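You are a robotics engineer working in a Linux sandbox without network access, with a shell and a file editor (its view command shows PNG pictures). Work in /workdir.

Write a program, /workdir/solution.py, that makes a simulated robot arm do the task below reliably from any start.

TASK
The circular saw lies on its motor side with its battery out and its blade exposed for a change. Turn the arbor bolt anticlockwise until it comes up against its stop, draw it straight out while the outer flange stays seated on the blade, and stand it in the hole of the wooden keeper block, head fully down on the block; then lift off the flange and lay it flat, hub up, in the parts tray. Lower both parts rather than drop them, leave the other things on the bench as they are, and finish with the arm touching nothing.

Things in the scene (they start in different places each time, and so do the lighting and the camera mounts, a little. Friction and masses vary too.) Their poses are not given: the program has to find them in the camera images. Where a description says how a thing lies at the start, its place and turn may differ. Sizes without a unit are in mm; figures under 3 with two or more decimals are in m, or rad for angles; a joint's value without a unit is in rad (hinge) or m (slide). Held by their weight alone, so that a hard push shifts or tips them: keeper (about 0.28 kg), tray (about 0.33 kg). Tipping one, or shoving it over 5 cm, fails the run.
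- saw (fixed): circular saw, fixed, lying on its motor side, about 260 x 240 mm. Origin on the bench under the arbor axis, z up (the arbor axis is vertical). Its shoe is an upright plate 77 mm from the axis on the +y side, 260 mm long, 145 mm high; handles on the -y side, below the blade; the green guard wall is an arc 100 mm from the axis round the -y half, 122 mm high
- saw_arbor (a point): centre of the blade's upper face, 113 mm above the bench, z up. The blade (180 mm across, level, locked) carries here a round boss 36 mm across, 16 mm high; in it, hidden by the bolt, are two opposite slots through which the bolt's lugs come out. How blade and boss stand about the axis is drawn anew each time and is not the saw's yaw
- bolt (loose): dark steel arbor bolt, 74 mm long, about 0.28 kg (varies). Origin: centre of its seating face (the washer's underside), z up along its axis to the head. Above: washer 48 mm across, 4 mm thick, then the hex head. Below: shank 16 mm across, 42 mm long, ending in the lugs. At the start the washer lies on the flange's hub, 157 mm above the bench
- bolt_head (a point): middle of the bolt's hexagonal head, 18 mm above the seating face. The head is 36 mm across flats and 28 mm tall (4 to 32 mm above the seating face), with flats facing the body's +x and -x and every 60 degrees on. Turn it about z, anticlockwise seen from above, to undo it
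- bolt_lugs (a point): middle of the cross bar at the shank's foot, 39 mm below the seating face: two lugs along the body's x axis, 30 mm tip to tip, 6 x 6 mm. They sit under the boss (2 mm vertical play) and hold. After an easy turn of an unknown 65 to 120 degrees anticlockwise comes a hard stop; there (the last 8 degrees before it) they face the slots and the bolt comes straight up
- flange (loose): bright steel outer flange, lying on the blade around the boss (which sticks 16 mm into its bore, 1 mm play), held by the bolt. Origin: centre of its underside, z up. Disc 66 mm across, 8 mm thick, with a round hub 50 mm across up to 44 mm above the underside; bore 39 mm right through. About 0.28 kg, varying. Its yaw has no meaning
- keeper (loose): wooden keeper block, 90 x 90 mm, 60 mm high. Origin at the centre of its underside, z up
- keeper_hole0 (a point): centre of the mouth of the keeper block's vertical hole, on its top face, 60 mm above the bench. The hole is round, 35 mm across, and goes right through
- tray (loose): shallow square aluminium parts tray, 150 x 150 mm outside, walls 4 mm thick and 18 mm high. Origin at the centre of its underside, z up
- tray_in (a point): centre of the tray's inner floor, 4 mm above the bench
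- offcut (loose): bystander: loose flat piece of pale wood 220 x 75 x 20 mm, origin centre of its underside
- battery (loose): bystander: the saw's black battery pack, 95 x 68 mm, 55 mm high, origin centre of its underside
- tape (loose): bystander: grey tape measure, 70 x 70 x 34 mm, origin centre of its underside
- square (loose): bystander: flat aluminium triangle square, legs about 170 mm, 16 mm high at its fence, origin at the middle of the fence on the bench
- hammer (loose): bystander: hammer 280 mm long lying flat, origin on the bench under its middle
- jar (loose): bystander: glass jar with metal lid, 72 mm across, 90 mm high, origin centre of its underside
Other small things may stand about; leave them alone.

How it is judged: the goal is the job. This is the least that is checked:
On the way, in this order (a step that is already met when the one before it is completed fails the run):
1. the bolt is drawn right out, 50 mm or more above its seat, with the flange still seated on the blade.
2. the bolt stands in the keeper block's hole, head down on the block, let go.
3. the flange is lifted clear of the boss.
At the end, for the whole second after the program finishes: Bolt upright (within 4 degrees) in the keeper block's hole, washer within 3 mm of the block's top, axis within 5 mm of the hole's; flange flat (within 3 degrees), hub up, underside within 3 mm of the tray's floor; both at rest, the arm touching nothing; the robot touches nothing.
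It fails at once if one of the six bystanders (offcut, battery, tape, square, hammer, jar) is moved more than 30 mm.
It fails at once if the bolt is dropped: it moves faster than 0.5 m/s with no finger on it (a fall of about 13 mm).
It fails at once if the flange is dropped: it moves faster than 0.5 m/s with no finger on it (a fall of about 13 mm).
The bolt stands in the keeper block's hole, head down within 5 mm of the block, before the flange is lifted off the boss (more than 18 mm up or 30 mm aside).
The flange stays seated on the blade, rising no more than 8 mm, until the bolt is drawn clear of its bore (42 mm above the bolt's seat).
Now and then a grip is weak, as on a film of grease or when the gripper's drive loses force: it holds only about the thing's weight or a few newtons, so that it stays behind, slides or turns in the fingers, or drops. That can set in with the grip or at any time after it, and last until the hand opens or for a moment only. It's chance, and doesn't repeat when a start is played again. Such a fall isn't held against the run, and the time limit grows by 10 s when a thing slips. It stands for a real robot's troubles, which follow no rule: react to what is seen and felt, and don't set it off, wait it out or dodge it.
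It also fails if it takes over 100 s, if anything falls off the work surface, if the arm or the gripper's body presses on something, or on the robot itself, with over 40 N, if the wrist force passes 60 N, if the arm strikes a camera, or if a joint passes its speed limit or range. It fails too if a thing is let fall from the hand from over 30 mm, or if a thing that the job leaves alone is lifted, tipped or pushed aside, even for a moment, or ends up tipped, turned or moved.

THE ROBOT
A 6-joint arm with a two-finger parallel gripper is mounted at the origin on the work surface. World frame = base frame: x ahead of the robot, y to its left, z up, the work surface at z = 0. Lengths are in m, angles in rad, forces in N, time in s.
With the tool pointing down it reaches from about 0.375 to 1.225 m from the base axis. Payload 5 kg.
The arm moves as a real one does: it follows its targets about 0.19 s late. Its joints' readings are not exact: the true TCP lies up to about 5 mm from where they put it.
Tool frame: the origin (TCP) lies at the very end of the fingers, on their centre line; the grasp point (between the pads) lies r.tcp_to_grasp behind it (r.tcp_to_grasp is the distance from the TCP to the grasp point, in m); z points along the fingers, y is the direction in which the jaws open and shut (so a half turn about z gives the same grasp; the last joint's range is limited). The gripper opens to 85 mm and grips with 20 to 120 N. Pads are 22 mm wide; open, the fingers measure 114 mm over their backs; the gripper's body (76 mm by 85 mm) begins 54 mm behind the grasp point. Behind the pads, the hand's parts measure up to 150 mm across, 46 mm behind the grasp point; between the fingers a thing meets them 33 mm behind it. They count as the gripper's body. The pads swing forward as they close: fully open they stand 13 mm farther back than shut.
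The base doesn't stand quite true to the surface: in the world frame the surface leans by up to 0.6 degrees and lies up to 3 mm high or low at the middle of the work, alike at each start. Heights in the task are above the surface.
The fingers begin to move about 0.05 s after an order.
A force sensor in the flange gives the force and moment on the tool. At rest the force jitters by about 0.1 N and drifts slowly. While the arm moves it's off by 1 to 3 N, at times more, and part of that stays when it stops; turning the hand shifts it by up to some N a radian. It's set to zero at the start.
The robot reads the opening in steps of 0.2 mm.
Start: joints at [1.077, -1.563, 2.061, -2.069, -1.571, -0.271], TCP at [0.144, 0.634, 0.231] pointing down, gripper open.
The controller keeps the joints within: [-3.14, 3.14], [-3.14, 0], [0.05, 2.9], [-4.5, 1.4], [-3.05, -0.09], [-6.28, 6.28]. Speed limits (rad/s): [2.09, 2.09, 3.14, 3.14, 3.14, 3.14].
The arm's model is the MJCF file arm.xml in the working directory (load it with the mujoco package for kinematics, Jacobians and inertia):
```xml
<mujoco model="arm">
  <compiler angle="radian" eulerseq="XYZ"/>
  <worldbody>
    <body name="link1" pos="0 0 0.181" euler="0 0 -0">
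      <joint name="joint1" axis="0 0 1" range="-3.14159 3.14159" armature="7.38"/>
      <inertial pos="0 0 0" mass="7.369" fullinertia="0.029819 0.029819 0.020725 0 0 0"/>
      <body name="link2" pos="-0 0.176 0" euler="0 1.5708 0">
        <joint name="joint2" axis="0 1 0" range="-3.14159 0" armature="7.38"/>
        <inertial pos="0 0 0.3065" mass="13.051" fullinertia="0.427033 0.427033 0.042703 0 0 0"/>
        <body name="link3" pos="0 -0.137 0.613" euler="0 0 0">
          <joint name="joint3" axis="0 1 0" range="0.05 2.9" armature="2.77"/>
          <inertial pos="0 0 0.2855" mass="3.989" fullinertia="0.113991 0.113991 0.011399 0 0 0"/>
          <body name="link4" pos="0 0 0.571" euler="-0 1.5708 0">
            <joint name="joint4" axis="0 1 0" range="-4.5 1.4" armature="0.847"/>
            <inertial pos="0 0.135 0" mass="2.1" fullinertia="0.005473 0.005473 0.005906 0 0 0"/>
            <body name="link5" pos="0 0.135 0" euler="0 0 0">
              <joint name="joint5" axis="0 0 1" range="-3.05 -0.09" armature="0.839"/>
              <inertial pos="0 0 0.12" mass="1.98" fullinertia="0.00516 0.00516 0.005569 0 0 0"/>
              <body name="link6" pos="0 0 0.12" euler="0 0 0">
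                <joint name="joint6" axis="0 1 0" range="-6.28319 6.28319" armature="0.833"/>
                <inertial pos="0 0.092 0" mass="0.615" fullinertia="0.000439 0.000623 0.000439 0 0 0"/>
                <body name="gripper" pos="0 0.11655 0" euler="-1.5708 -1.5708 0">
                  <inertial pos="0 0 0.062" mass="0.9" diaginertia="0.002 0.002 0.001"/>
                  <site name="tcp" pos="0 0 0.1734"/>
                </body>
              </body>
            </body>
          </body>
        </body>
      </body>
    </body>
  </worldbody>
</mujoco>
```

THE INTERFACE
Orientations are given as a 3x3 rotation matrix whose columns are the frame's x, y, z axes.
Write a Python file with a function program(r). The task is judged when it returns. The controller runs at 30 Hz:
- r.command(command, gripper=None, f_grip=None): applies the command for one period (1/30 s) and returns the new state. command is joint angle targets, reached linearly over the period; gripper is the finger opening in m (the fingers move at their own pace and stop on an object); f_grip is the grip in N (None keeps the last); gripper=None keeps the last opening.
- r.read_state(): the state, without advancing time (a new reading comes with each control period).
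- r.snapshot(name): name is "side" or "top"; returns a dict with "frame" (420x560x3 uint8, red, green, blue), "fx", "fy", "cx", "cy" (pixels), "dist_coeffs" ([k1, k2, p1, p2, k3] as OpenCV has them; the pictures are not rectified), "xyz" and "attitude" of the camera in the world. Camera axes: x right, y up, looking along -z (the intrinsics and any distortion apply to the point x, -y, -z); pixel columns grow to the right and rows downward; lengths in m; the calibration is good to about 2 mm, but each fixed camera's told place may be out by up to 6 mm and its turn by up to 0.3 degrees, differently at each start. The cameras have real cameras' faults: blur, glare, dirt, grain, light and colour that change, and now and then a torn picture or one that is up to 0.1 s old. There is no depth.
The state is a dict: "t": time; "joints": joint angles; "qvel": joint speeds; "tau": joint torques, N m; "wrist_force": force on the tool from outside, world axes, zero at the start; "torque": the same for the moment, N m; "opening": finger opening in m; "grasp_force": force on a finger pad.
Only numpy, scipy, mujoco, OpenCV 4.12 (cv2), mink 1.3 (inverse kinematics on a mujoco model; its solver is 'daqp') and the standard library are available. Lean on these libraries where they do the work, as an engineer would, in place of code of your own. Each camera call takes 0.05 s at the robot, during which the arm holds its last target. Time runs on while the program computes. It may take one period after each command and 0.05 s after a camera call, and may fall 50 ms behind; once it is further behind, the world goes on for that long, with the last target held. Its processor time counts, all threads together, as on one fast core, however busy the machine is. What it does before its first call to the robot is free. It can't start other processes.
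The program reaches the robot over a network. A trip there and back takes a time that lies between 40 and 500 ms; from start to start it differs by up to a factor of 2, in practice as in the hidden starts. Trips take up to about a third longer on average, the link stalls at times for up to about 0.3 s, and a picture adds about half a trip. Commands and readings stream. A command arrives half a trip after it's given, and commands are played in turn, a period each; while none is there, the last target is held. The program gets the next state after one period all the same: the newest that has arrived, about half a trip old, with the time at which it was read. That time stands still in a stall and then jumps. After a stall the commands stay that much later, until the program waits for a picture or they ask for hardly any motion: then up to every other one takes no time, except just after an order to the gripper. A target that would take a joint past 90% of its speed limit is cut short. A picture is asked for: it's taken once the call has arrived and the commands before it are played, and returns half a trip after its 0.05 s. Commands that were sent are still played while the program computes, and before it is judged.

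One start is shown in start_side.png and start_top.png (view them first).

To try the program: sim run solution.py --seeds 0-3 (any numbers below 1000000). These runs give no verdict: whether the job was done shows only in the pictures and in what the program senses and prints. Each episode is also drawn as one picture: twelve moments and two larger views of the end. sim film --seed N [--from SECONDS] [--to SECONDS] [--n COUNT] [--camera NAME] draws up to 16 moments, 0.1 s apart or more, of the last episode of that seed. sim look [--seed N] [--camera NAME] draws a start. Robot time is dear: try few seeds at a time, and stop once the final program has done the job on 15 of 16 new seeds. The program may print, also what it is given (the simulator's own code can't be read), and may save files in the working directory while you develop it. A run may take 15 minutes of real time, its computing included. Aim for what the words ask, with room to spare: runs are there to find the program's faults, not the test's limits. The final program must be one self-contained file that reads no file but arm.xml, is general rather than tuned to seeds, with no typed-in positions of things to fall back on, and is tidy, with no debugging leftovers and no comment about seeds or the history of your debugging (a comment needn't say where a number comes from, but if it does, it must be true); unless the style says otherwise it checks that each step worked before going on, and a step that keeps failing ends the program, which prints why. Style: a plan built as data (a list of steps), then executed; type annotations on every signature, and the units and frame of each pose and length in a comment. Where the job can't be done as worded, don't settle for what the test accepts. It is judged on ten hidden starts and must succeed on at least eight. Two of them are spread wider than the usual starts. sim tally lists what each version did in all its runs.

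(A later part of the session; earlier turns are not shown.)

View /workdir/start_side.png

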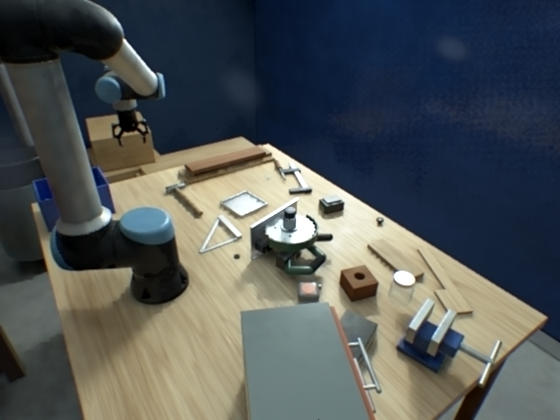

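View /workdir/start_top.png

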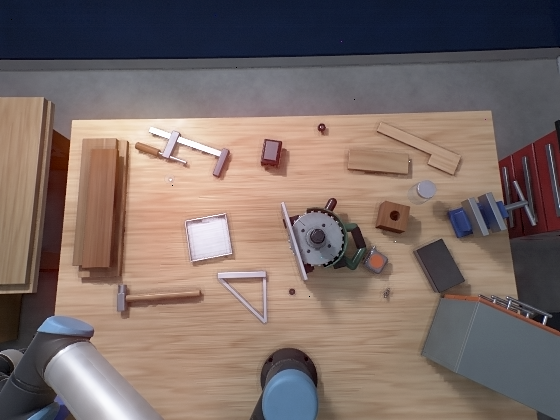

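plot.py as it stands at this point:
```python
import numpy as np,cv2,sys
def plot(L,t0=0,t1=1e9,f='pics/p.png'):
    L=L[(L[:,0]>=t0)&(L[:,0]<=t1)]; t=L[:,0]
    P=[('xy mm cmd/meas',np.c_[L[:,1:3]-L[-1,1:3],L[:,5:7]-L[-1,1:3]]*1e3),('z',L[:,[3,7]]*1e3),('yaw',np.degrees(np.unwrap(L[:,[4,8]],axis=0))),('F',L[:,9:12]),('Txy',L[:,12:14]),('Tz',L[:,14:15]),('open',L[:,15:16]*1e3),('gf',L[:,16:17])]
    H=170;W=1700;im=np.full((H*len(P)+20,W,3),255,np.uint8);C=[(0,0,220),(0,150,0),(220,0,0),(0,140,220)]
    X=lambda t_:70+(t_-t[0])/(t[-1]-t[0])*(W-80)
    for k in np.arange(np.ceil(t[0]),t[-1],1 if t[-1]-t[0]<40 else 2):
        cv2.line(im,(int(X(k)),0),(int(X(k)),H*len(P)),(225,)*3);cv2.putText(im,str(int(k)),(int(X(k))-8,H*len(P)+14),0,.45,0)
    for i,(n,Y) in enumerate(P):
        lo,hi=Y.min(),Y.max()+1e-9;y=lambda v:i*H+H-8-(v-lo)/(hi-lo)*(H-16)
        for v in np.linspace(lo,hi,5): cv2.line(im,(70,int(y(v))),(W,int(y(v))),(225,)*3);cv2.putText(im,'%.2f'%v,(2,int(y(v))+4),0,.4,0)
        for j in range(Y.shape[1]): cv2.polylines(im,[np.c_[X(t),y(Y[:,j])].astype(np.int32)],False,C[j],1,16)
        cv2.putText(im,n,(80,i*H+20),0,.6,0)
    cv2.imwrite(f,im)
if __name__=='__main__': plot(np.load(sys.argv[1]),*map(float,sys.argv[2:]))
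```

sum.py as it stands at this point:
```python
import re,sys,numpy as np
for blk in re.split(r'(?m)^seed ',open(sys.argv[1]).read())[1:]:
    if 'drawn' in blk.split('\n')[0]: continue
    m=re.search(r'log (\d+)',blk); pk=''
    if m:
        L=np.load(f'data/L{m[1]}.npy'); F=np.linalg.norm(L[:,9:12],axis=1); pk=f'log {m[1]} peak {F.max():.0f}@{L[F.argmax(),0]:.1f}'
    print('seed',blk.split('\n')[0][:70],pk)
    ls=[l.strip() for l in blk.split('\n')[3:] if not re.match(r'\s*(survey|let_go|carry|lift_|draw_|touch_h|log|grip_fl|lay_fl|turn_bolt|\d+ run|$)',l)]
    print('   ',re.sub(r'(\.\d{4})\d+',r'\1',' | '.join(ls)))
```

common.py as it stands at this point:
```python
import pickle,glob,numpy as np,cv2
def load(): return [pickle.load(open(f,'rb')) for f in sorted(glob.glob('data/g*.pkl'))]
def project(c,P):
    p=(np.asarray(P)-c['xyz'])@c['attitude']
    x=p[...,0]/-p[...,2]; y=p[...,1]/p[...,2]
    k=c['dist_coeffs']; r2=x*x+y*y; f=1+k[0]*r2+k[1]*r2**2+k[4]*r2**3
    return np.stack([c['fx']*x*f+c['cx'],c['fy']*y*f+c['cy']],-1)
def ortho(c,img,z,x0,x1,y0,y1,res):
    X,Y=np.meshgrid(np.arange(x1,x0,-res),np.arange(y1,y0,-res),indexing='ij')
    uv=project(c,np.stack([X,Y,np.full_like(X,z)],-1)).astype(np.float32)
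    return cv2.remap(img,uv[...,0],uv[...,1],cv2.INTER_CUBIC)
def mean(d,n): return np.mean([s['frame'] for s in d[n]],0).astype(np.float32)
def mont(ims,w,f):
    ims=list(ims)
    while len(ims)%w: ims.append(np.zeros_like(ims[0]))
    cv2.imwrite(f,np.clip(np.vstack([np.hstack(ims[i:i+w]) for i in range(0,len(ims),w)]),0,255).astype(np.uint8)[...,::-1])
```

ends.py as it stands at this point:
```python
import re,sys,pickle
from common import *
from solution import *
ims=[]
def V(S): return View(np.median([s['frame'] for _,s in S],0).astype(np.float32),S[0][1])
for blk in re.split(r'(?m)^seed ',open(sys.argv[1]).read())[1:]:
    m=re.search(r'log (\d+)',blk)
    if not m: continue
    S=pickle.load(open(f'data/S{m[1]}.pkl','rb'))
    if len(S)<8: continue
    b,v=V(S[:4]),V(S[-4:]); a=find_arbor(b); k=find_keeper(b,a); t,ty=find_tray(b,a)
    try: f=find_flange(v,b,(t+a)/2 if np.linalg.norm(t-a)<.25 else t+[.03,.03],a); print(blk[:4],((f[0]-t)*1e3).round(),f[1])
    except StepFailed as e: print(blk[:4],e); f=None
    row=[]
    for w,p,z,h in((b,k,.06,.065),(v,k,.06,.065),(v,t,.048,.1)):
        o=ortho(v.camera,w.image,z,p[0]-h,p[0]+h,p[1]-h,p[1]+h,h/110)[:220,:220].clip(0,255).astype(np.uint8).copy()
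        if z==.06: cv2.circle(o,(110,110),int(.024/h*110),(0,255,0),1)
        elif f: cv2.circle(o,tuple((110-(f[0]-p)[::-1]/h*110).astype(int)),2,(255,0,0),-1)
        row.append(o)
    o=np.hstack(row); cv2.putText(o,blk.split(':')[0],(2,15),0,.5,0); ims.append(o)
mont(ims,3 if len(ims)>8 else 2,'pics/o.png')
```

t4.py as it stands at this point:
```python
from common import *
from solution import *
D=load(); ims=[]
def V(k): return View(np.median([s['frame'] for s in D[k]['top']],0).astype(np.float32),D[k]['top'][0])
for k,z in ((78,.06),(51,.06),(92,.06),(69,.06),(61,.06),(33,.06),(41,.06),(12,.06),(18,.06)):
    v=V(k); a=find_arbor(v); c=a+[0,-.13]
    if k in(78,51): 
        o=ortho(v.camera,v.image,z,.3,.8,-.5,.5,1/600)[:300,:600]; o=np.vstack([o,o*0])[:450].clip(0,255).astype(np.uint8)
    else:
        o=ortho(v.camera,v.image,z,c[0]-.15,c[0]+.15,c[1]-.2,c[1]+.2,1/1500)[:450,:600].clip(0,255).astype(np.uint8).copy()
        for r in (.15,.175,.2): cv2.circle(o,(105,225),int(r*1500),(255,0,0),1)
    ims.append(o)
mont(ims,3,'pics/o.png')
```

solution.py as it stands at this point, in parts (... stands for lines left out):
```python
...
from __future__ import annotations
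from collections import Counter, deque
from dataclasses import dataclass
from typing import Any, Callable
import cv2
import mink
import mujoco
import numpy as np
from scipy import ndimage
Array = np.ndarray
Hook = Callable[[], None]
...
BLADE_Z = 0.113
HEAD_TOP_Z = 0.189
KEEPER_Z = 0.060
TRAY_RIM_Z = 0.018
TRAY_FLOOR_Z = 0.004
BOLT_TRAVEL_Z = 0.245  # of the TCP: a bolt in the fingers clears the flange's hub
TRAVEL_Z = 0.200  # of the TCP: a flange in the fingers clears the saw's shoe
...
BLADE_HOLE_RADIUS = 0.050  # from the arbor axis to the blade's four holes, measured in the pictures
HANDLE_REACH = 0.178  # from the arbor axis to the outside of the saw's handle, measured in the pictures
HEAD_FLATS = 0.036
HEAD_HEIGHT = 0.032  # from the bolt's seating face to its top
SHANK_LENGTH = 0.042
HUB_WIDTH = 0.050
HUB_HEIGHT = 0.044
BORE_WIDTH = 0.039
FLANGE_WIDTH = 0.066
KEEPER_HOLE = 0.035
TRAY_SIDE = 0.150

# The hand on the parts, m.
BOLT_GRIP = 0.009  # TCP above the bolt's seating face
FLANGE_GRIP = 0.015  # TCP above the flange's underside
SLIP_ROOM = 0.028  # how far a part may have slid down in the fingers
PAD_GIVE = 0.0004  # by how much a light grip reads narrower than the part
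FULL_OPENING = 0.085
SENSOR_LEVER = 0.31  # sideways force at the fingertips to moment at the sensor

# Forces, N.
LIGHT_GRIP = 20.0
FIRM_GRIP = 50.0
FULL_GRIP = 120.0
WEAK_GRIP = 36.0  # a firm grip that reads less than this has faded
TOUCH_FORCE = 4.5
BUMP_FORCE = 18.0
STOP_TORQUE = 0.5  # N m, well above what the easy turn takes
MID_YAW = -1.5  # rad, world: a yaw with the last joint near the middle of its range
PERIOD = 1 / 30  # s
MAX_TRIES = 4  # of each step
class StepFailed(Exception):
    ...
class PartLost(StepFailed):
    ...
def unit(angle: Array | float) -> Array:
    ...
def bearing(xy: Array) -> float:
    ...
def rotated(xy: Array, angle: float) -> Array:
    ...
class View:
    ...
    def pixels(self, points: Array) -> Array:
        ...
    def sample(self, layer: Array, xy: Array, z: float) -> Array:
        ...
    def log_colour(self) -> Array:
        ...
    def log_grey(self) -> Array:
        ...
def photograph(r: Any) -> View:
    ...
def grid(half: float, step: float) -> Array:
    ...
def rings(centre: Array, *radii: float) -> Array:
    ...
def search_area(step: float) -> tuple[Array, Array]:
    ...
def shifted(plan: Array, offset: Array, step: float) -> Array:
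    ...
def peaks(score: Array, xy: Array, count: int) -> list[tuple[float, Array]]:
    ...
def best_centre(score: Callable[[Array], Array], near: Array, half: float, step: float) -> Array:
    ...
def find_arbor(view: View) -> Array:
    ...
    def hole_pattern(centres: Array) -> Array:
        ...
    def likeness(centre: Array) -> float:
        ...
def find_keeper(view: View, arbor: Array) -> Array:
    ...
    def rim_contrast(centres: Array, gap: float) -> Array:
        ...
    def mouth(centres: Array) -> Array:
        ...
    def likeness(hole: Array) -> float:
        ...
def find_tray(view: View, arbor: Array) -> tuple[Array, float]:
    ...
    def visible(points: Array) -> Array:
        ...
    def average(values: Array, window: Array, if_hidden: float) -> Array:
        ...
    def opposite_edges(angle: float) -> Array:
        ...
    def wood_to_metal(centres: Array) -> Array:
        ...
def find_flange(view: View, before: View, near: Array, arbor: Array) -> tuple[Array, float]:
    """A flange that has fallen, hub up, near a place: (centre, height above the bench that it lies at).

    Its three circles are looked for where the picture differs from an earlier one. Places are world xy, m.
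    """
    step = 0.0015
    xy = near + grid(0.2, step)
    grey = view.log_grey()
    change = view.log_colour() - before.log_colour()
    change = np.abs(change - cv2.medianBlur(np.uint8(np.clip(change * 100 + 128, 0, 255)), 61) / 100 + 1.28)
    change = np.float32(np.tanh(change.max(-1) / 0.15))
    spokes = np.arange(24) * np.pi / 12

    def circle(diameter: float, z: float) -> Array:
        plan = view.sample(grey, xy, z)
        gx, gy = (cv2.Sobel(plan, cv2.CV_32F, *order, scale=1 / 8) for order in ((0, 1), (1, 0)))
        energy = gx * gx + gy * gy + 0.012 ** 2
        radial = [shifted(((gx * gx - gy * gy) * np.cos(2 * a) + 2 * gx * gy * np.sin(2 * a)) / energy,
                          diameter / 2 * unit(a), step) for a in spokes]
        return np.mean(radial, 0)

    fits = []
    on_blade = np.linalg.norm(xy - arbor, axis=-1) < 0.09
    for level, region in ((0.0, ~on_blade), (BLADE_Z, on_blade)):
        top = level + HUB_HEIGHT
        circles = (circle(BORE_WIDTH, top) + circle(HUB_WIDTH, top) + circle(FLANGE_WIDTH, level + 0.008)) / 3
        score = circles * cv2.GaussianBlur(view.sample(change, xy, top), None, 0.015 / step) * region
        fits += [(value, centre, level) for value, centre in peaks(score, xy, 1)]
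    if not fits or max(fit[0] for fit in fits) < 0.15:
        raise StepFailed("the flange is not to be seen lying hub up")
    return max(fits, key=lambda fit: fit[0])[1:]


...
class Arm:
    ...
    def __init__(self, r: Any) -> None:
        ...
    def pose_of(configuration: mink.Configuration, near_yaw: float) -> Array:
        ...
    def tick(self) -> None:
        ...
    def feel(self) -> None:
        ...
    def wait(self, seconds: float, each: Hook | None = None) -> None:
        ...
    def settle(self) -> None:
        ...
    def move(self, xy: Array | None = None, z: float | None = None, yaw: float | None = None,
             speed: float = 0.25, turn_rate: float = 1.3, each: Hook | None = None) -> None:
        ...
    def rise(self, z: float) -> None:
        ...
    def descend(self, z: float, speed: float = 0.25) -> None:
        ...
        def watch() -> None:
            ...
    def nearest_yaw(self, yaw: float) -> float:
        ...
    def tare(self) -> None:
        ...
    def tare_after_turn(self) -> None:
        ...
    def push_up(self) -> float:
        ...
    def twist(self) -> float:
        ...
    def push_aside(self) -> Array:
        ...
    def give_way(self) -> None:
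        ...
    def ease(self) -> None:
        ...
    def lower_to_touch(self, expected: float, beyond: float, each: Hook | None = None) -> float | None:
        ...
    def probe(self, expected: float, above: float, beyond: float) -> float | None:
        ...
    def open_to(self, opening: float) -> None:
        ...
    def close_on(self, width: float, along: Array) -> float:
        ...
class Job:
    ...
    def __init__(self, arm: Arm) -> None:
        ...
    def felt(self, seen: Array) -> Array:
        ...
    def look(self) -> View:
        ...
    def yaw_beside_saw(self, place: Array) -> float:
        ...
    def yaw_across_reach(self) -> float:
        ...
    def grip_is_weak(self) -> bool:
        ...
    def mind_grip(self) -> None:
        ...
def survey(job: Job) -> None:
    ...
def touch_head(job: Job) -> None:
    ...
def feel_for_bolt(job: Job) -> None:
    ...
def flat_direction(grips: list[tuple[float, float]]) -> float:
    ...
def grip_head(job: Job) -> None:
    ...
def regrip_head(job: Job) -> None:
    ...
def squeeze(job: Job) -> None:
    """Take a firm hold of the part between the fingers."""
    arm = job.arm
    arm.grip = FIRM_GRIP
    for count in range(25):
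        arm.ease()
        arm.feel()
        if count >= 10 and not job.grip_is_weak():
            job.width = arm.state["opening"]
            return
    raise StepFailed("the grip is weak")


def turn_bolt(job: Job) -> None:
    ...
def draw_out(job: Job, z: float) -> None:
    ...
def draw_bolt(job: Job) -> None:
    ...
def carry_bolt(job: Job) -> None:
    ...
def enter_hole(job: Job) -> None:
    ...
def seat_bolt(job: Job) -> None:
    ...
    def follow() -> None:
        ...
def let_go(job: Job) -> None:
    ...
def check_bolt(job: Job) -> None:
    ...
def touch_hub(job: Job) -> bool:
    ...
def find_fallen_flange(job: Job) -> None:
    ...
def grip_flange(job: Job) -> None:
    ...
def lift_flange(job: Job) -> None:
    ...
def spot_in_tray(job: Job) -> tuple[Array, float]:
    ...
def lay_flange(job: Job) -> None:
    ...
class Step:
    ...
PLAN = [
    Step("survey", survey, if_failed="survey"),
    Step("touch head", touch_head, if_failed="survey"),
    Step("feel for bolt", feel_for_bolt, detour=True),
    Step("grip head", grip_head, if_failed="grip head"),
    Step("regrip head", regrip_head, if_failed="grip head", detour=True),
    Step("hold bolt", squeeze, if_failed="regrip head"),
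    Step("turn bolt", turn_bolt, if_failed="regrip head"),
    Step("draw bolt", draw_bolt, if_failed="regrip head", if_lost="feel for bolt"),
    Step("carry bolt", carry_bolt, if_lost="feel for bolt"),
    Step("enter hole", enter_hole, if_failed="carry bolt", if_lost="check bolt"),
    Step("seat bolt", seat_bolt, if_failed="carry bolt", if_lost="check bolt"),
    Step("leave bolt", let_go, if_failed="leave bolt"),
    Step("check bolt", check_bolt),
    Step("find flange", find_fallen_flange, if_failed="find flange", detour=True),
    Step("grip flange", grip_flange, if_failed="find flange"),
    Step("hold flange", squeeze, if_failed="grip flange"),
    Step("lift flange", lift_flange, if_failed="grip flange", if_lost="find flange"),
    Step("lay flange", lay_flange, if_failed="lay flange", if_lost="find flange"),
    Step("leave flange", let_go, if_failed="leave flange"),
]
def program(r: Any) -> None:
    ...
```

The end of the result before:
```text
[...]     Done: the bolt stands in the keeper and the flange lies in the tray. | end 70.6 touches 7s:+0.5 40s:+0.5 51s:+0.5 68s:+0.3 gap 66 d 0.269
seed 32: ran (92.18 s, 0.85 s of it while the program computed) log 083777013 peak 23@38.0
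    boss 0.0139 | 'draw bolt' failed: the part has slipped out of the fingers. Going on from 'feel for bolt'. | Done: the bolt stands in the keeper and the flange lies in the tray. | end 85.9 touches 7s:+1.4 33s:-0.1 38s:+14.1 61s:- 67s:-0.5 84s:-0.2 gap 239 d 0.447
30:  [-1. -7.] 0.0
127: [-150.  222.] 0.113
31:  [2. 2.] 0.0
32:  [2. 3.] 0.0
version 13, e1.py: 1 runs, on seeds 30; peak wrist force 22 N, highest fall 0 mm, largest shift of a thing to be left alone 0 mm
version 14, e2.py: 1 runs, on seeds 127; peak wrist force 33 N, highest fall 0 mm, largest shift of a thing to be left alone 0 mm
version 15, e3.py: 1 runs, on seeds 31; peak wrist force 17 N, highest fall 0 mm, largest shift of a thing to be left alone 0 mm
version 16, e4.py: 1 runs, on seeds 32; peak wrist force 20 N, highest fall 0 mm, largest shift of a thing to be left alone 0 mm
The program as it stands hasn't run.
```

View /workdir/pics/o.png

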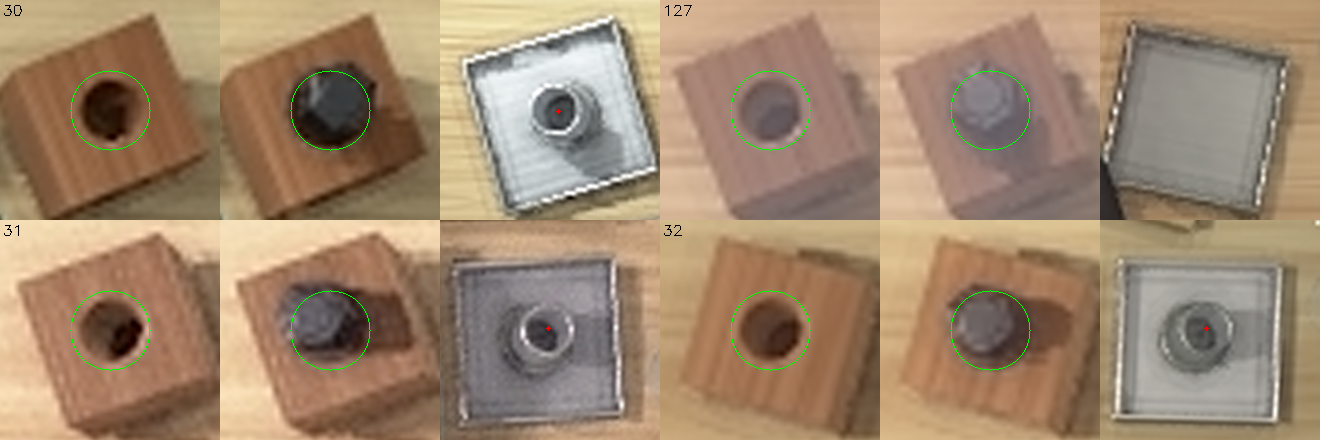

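```bash
cd /workdir; python plot.py data/L064546945.npy 44; cat >> inject.py <<'E'
def _fade(job,action):
    a=job.arm; z=a.target[2]; job.grip_is_weak=lambda: a.target[2]>z+.005
    try: action(job)
    finally: del job.grip_is_weak
E
run(){ n=$1; seed=$2; (cat solution.py inject.py; echo "$3"; cat wrap.py) > e$n.py; sim run e$n.py --seeds $seed > o$n.txt; }
run 2 127 "PLACE=(-.0,.2); _wrap('lay flange',_bench)"
run 3 31 "OFF=(-.006,.006); _wrap('draw bolt',_fade); _wrap('lift flange',_fade); _wrap('carry bolt',_offset)"
cat o2.txt o3.txt > o.txt; python sum.py o.txt
```

View /workdir/pics/p.png

```text
seed 127: ran (98.27 s, 0.74 s of it while the program computed) log 101518633 peak 30@60.1
    'lay flange' failed: injected. Going on from 'find flange'. | Done: the bolt stands in the keeper and the flange lies in the tray. | end 91.8 touches 7s:+1.6 39s:- 45s:-1.0 60s:+0.0 73s:+1.3 90s:+1.7 gap 83 d 0.27
seed 31: ran (94.9 s, 0.78 s of it while the program computed) log 113606726 peak 20@63.2
    'draw bolt' failed: the grip has faded. Going on from 'regrip head'. | 'hold bolt' failed: the grip is weak. Going on from 'regrip head'. | 'lift flange' failed: the grip has faded. Going on from 'grip flange'. | Done: the bolt stands in the keeper and the flange lies in the tray. | end 88.5 touches 7s:+0.5 31s:- 51s:+0.5 63s:+0.5 72s:- 86s:+0.3 gap 66 d 0.269
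```

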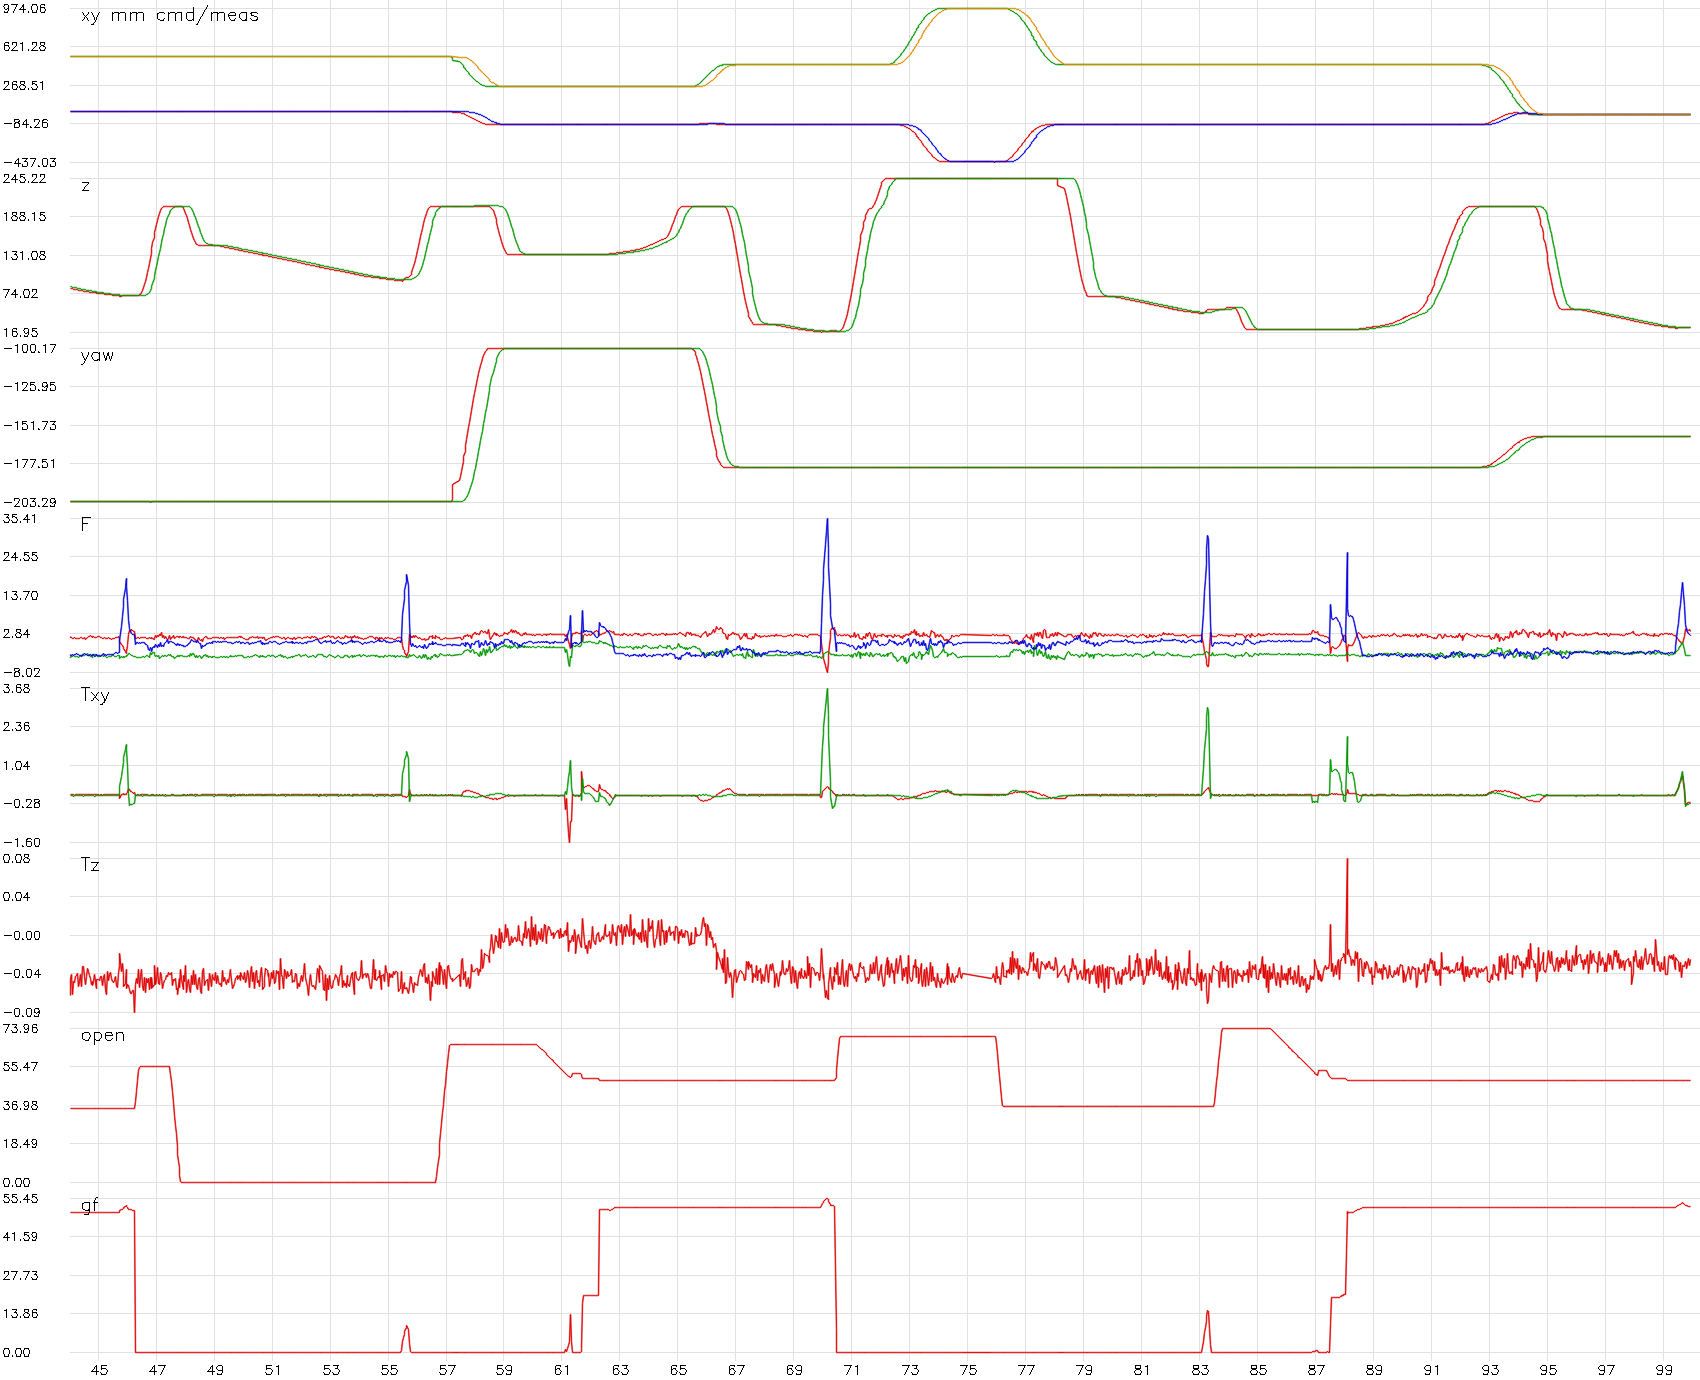

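```bash
cd /workdir; cat > t5.py <<'E'
from common import *
from solution import *
from types import SimpleNamespace as NS
D=load(); R=[]
for k,d in enumerate(D):
    v=View(np.median([s['frame'] for s in d['top']],0).astype(np.float32),d['top'][0]); a=find_arbor(v); t,ty=find_tray(v,a)
    c=v.log_colour(); w=c[...,0]-c[...,2]; sp=unit(np.arange(24)*np.pi/12)
    f=lambda C:np.percentile(v.sample(w,C[:,None]+sp*.044,.09)-v.sample(w,C[:,None]+sp*.028,.09),30,axis=1)
    jar=best_centre(f,np.array([.64,-.48]),.09,.003)
    job=NS(tray_yaw=ty,tray_seen=t,arbor=a,tried=[],felt=lambda x:x); s,gap=spot_in_tray(job)
    loc=np.abs(rotated(jar-s,-(bearing(s-a)+np.pi/2))); cl=np.linalg.norm(np.maximum(loc-[.075,.02],0))-.036
    R.append(np.r_[k,cl,np.linalg.norm(jar-t),jar,gap])
R=np.array(R); np.set_printoptions(precision=3,suppress=True); print(R[np.argsort(R[:,1])[:8]]); print(np.percentile(R[:,3:5],[5,50,95],axis=0))
E
python t5.py
```

```text
[[92.     0.023  0.165  0.625 -0.414  0.016]
 [ 3.     0.038  0.145  0.676 -0.474  0.278]
 [36.     0.064  0.175  0.592 -0.462  0.085]
 [17.     0.07   0.174  0.655 -0.474  0.018]
 [12.     0.074  0.135  0.67  -0.426  0.227]
 [15.     0.075  0.188  0.598 -0.423  0.084]
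 [ 0.     0.078  0.179  0.697 -0.483  0.077]
 [38.     0.087  0.182  0.667 -0.516  0.123]]
[[ 0.595 -0.51 ]
 [ 0.641 -0.474]
 [ 0.682 -0.426]]
```

```bash
cd /workdir; python - <<'E'
s=open('solution.py').read()
def rep(a,b):
    global s
    assert a in s,a
    s=s.replace(a,b)
rep("""    change = view.log_colour() - before.log_colour()
    change = np.abs(change - cv2.medianBlur(np.uint8(np.clip(change * 100 + 128, 0, 255)), 61) / 100 + 1.28)
    change = np.float32(np.tanh(change.max(-1) / 0.15))
""","""    difference = np.uint8(np.clip(128 + 100 * (view.log_colour() - before.log_colour()), 0, 255))
    lighting = cv2.medianBlur(difference, 61)
    change = np.tanh(np.float32(cv2.absdiff(difference, lighting).max(-1)) / 15)
""")
rep("""        if count >= 10 and not""","""        if count * PERIOD > 0.3 and not""")
rep("SENSOR_LEVER = 0.31  # sideways force at the fingertips to moment at the sensor","SENSOR_LEVER = 0.31  # moment read per sideways force at the fingertips")
open('solution.py','w').write(s)
import ast,re
t=ast.parse(s)
for n in ast.walk(t):
    if isinstance(n,ast.FunctionDef):
        if n.returns is None or any(a.annotation is None and a.arg!='self' for a in n.args.args): print('untyped',n.name)
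        if len(re.findall(r'\b'+n.name+r'\b',s))<2: print('unused',n.name)
for c in re.findall(r'(?m)^([A-Z_]+) =',s):
    if len(re.findall(r'\b'+c+r'\b',s))<2: print('unused',c)
print(max(map(len,s.splitlines())),len(s.splitlines()), s.count('print('))
E
python ends.py o2.txt; sim run solution.py --seeds 5000-5015 > final.txt; grep -v drawn final.txt; sim tally | tail -2
```

```text
118 935 3
127: [2. 2.] 0.0
seed 5000: ran (61.15 s, 0.81 s of it while the program computed)
  peaks (forces smoothed over 0.04 s; joint_speed as a share of its limit): {'wrist_N': 18.74, 'joint_speed': 0.74}
  printed:
    Done: the bolt stands in the keeper and the flange lies in the tray.
seed 5001: ran (66.59 s, 0.88 s of it while the program computed)
  peaks (forces smoothed over 0.04 s; joint_speed as a share of its limit): {'wrist_N': 15.6, 'joint_speed': 0.69}
  printed:
    Done: the bolt stands in the keeper and the flange lies in the tray.
seed 5002: ran (66.56 s, 0.85 s of it while the program computed)
  peaks (forces smoothed over 0.04 s; joint_speed as a share of its limit): {'wrist_N': 19.46, 'joint_speed': 0.68}
  printed:
    Done: the bolt stands in the keeper and the flange lies in the tray.
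seed 5003: ran (61.52 s, 0.87 s of it while the program computed)
  peaks (forces smoothed over 0.04 s; joint_speed as a share of its limit): {'wrist_N': 16.21, 'joint_speed': 0.8}
  printed:
    Done: the bolt stands in the keeper and the flange lies in the tray.
seed 5004: ran (85.61 s, 0.85 s of it while the program computed)
  peaks (forces smoothed over 0.04 s; joint_speed as a share of its limit): {'wrist_N': 16.63, 'joint_speed': 0.78}
  printed:
    'turn bolt' failed: the fingers slip round the head. Going on from 'regrip head'.
    'regrip head' failed: the fingers are not on the flats. Going on from 'grip head'.
    Done: the bolt stands in the keeper and the flange lies in the tray.
seed 5005: ran (68.64 s, 0.86 s of it while the program computed)
  peaks (forces smoothed over 0.04 s; joint_speed as a share of its limit): {'wrist_N': 17.54, 'joint_speed': 0.88}
  printed:
    Done: the bolt stands in the keeper and the flange lies in the tray.
seed 5006: ran (68.89 s, 0.88 s of it while the program computed)
  peaks (forces smoothed over 0.04 s; joint_speed as a share of its limit): {'wrist_N': 19.25, 'joint_speed': 0.75}
  printed:
    Done: the bolt stands in the keeper and the flange lies in the tray.
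seed 5007: ran (67.36 s, 0.89 s of it while the program computed)
  peaks (forces smoothed over 0.04 s; joint_speed as a share of its limit): {'wrist_N': 24.69, 'joint_speed': 0.72}
  printed:
    Done: the bolt stands in the keeper and the flange lies in the tray.
seed 5008: ran (61.31 s, 0.79 s of it while the program computed)
  peaks (forces smoothed over 0.04 s; joint_speed as a share of its limit): {'wrist_N': 15.24, 'joint_speed': 0.71}
  printed:
    Done: the bolt stands in the keeper and the flange lies in the tray.
seed 5009: ran (66.99 s, 0.8 s of it while the program computed)
  peaks (forces smoothed over 0.04 s; joint_speed as a share of its limit): {'wrist_N': 36.03, 'joint_speed': 0.77}
  printed:
    Done: the bolt stands in the keeper and the flange lies in the tray.
seed 5010: ran (66.45 s, 0.87 s of it while the program computed)
  peaks (forces smoothed over 0.04 s; joint_speed as a share of its limit): {'wrist_N': 22.81, 'joint_speed': 0.71}
  printed:
    Done: the bolt stands in the keeper and the flange lies in the tray.
seed 5011: ran (60.31 s, 0.91 s of it while the program computed)
  peaks (forces smoothed over 0.04 s; joint_speed as a share of its limit): {'wrist_N': 18.56, 'joint_speed': 0.8}
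  printed:
    Done: the bolt stands in the keeper and the flange lies in the tray.
seed 5012: ran (65.18 s, 0.77 s of it while the program computed)
  peaks (forces smoothed over 0.04 s; joint_speed as a share of its limit): {'wrist_N': 16.23, 'joint_speed': 0.74}
  printed:
    Done: the bolt stands in the keeper and the flange lies in the tray.
seed 5013: ran (66.94 s, 0.9 s of it while the program computed)
  peaks (forces smoothed over 0.04 s; joint_speed as a share of its limit): {'wrist_N': 14.56, 'joint_speed': 0.77}
  printed:
    'hold flange' failed: the grip is weak. Going on from 'grip flange'.
    Done: the bolt stands in the keeper and the flange lies in the tray.
seed 5014: ran (64.14 s, 0.85 s of it while the program computed)
  peaks (forces smoothed over 0.04 s; joint_speed as a share of its limit): {'wrist_N': 21.92, 'joint_speed': 0.72}
  printed:
    Done: the bolt stands in the keeper and the flange lies in the tray.
seed 5015: ran (60.92 s, 0.88 s of it while the program computed)
  peaks (forces smoothed over 0.04 s; joint_speed as a share of its limit): {'wrist_N': 17.93, 'joint_speed': 0.7}
  printed:
    Done: the bolt stands in the keeper and the flange lies in the tray.
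16 run
version 18, e3.py: 1 runs, on seeds 31; peak wrist force 17 N, highest fall 0 mm, largest shift of a thing to be left alone 0 mm
version 19, solution.py as it stands: 16 runs, on seeds 5000-5015; peak wrist force 36 N, highest fall 0 mm, largest shift of a thing to be left alone 0 mm
```

```bash
cd /workdir; python - <<'E'
import re,cv2,numpy as np
fs=re.findall(r'picture: (\S+)',open('final.txt').read()); T=[];S=[]
for f in fs:
    im=cv2.imread(f); H=im.shape[0]
    s=cv2.resize(im[H-450+165:H-450+345,600+200:600+440],None,fx=2,fy=2,interpolation=cv2.INTER_CUBIC)
    s=cv2.convertScaleAbs(s,alpha=min(2.2,150/s.mean())); cv2.putText(s,f[-8:-4],(4,20),0,.7,(0,255,255),2); S.append(s)
cv2.imwrite('pics/o.png',np.vstack([np.hstack(S[i:i+4]) for i in range(0,16,4)]))
E
```

View /workdir/pics/o.png

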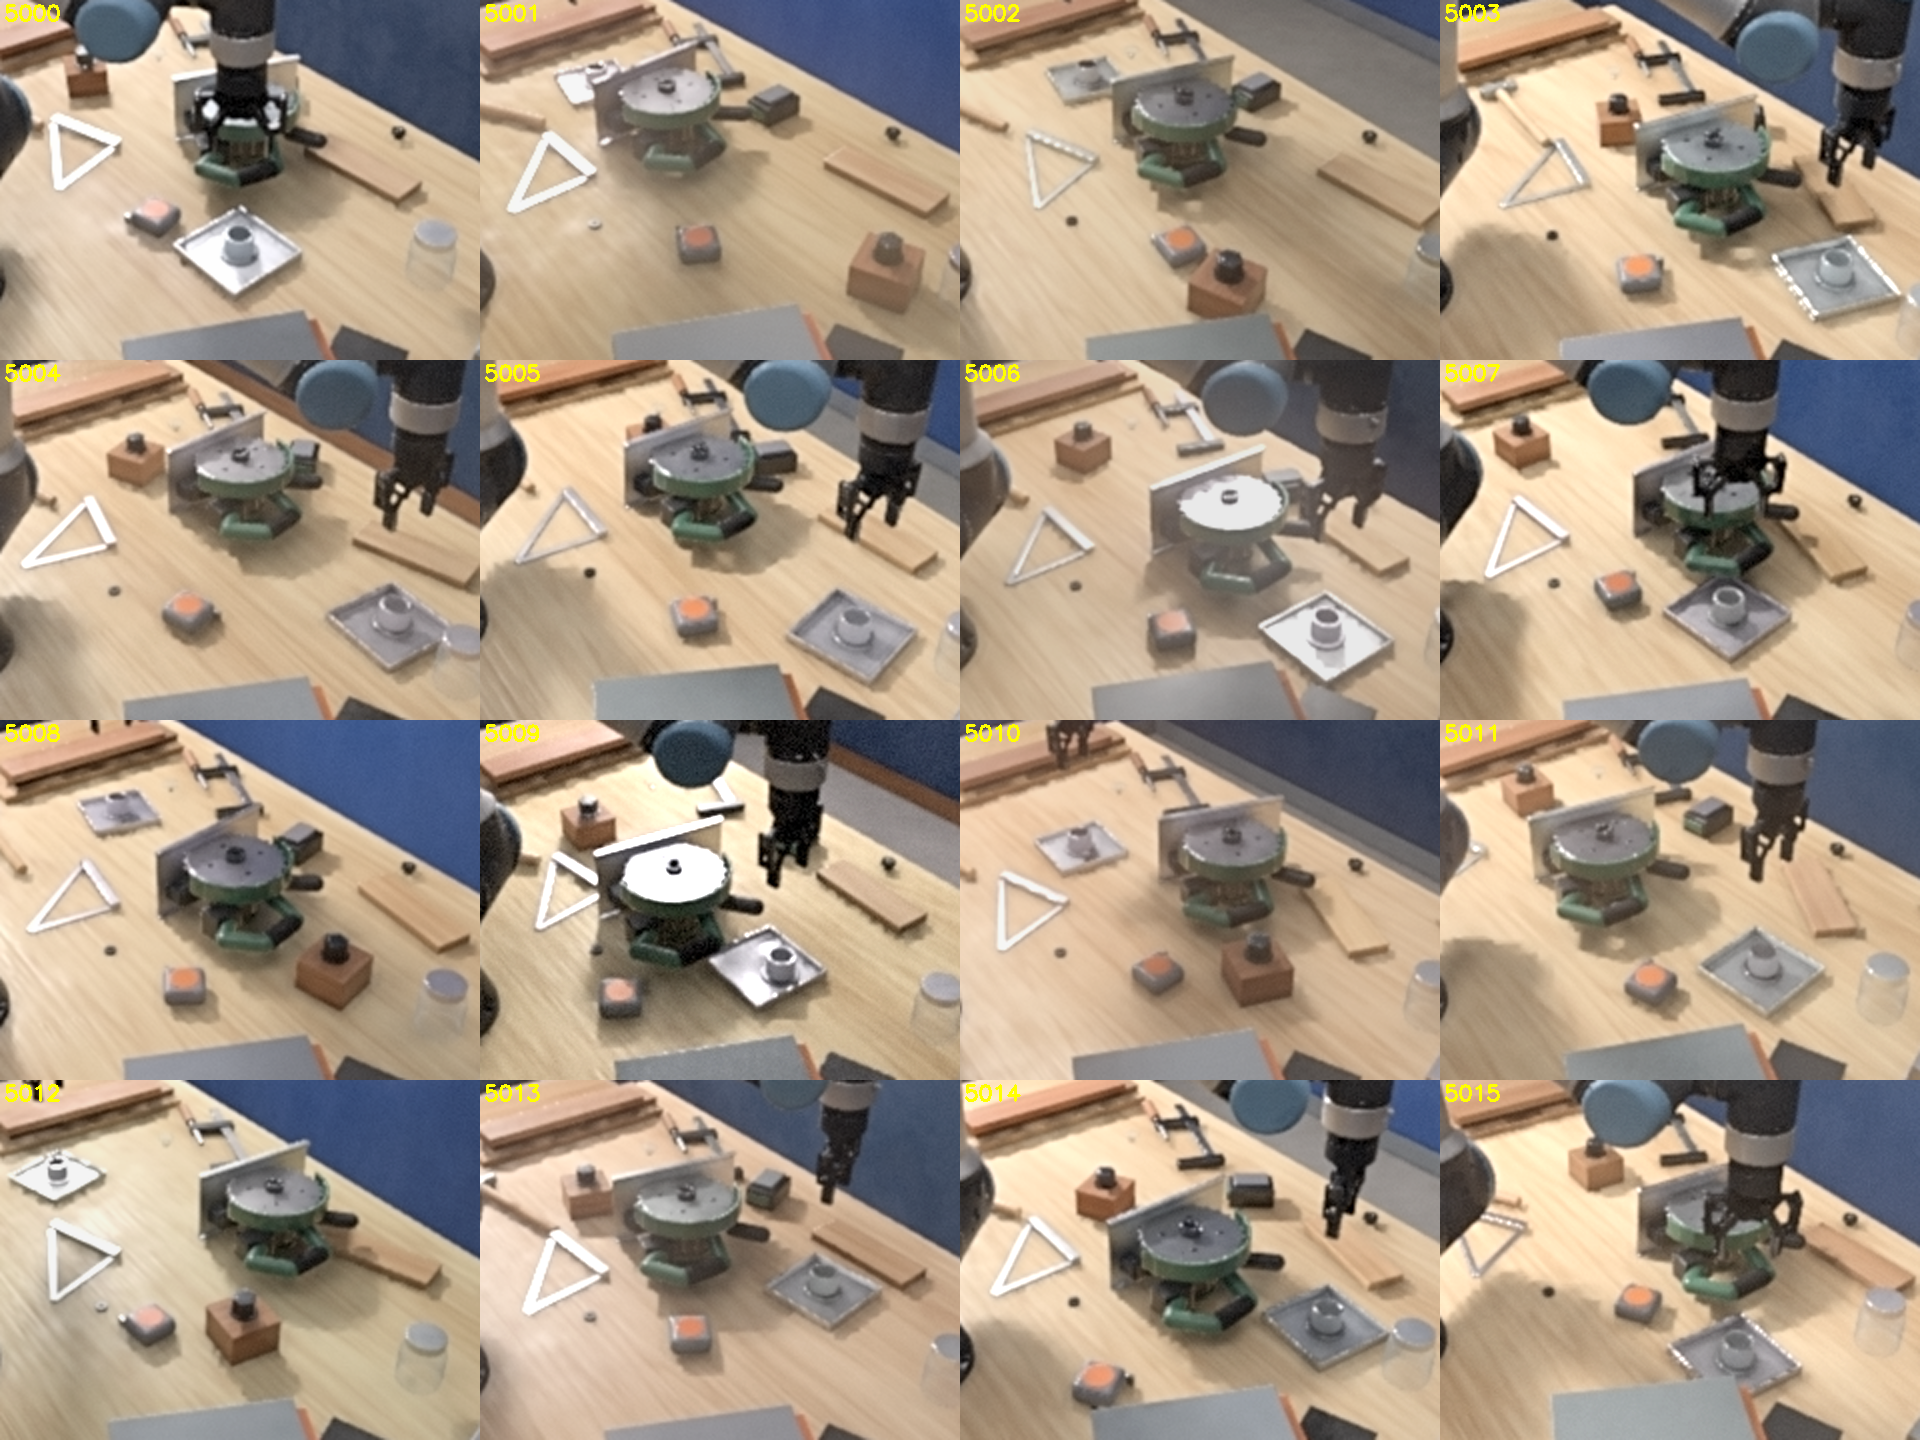

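```bash
cd /workdir; mkdir -p dev; for f in *.py *.txt; do [ $f != solution.py ] && mv $f dev/; done; mv data dev/; rm -rf __pycache__; ls; sim tally | tail -1
```

```text
arm.xml
dev
pics
solution.py
start_side.png
start_top.png
version 19, solution.py as it stands: 16 runs, on seeds 5000-5015; peak wrist force 36 N, highest fall 0 mm, largest shift of a thing to be left alone 0 mm
```

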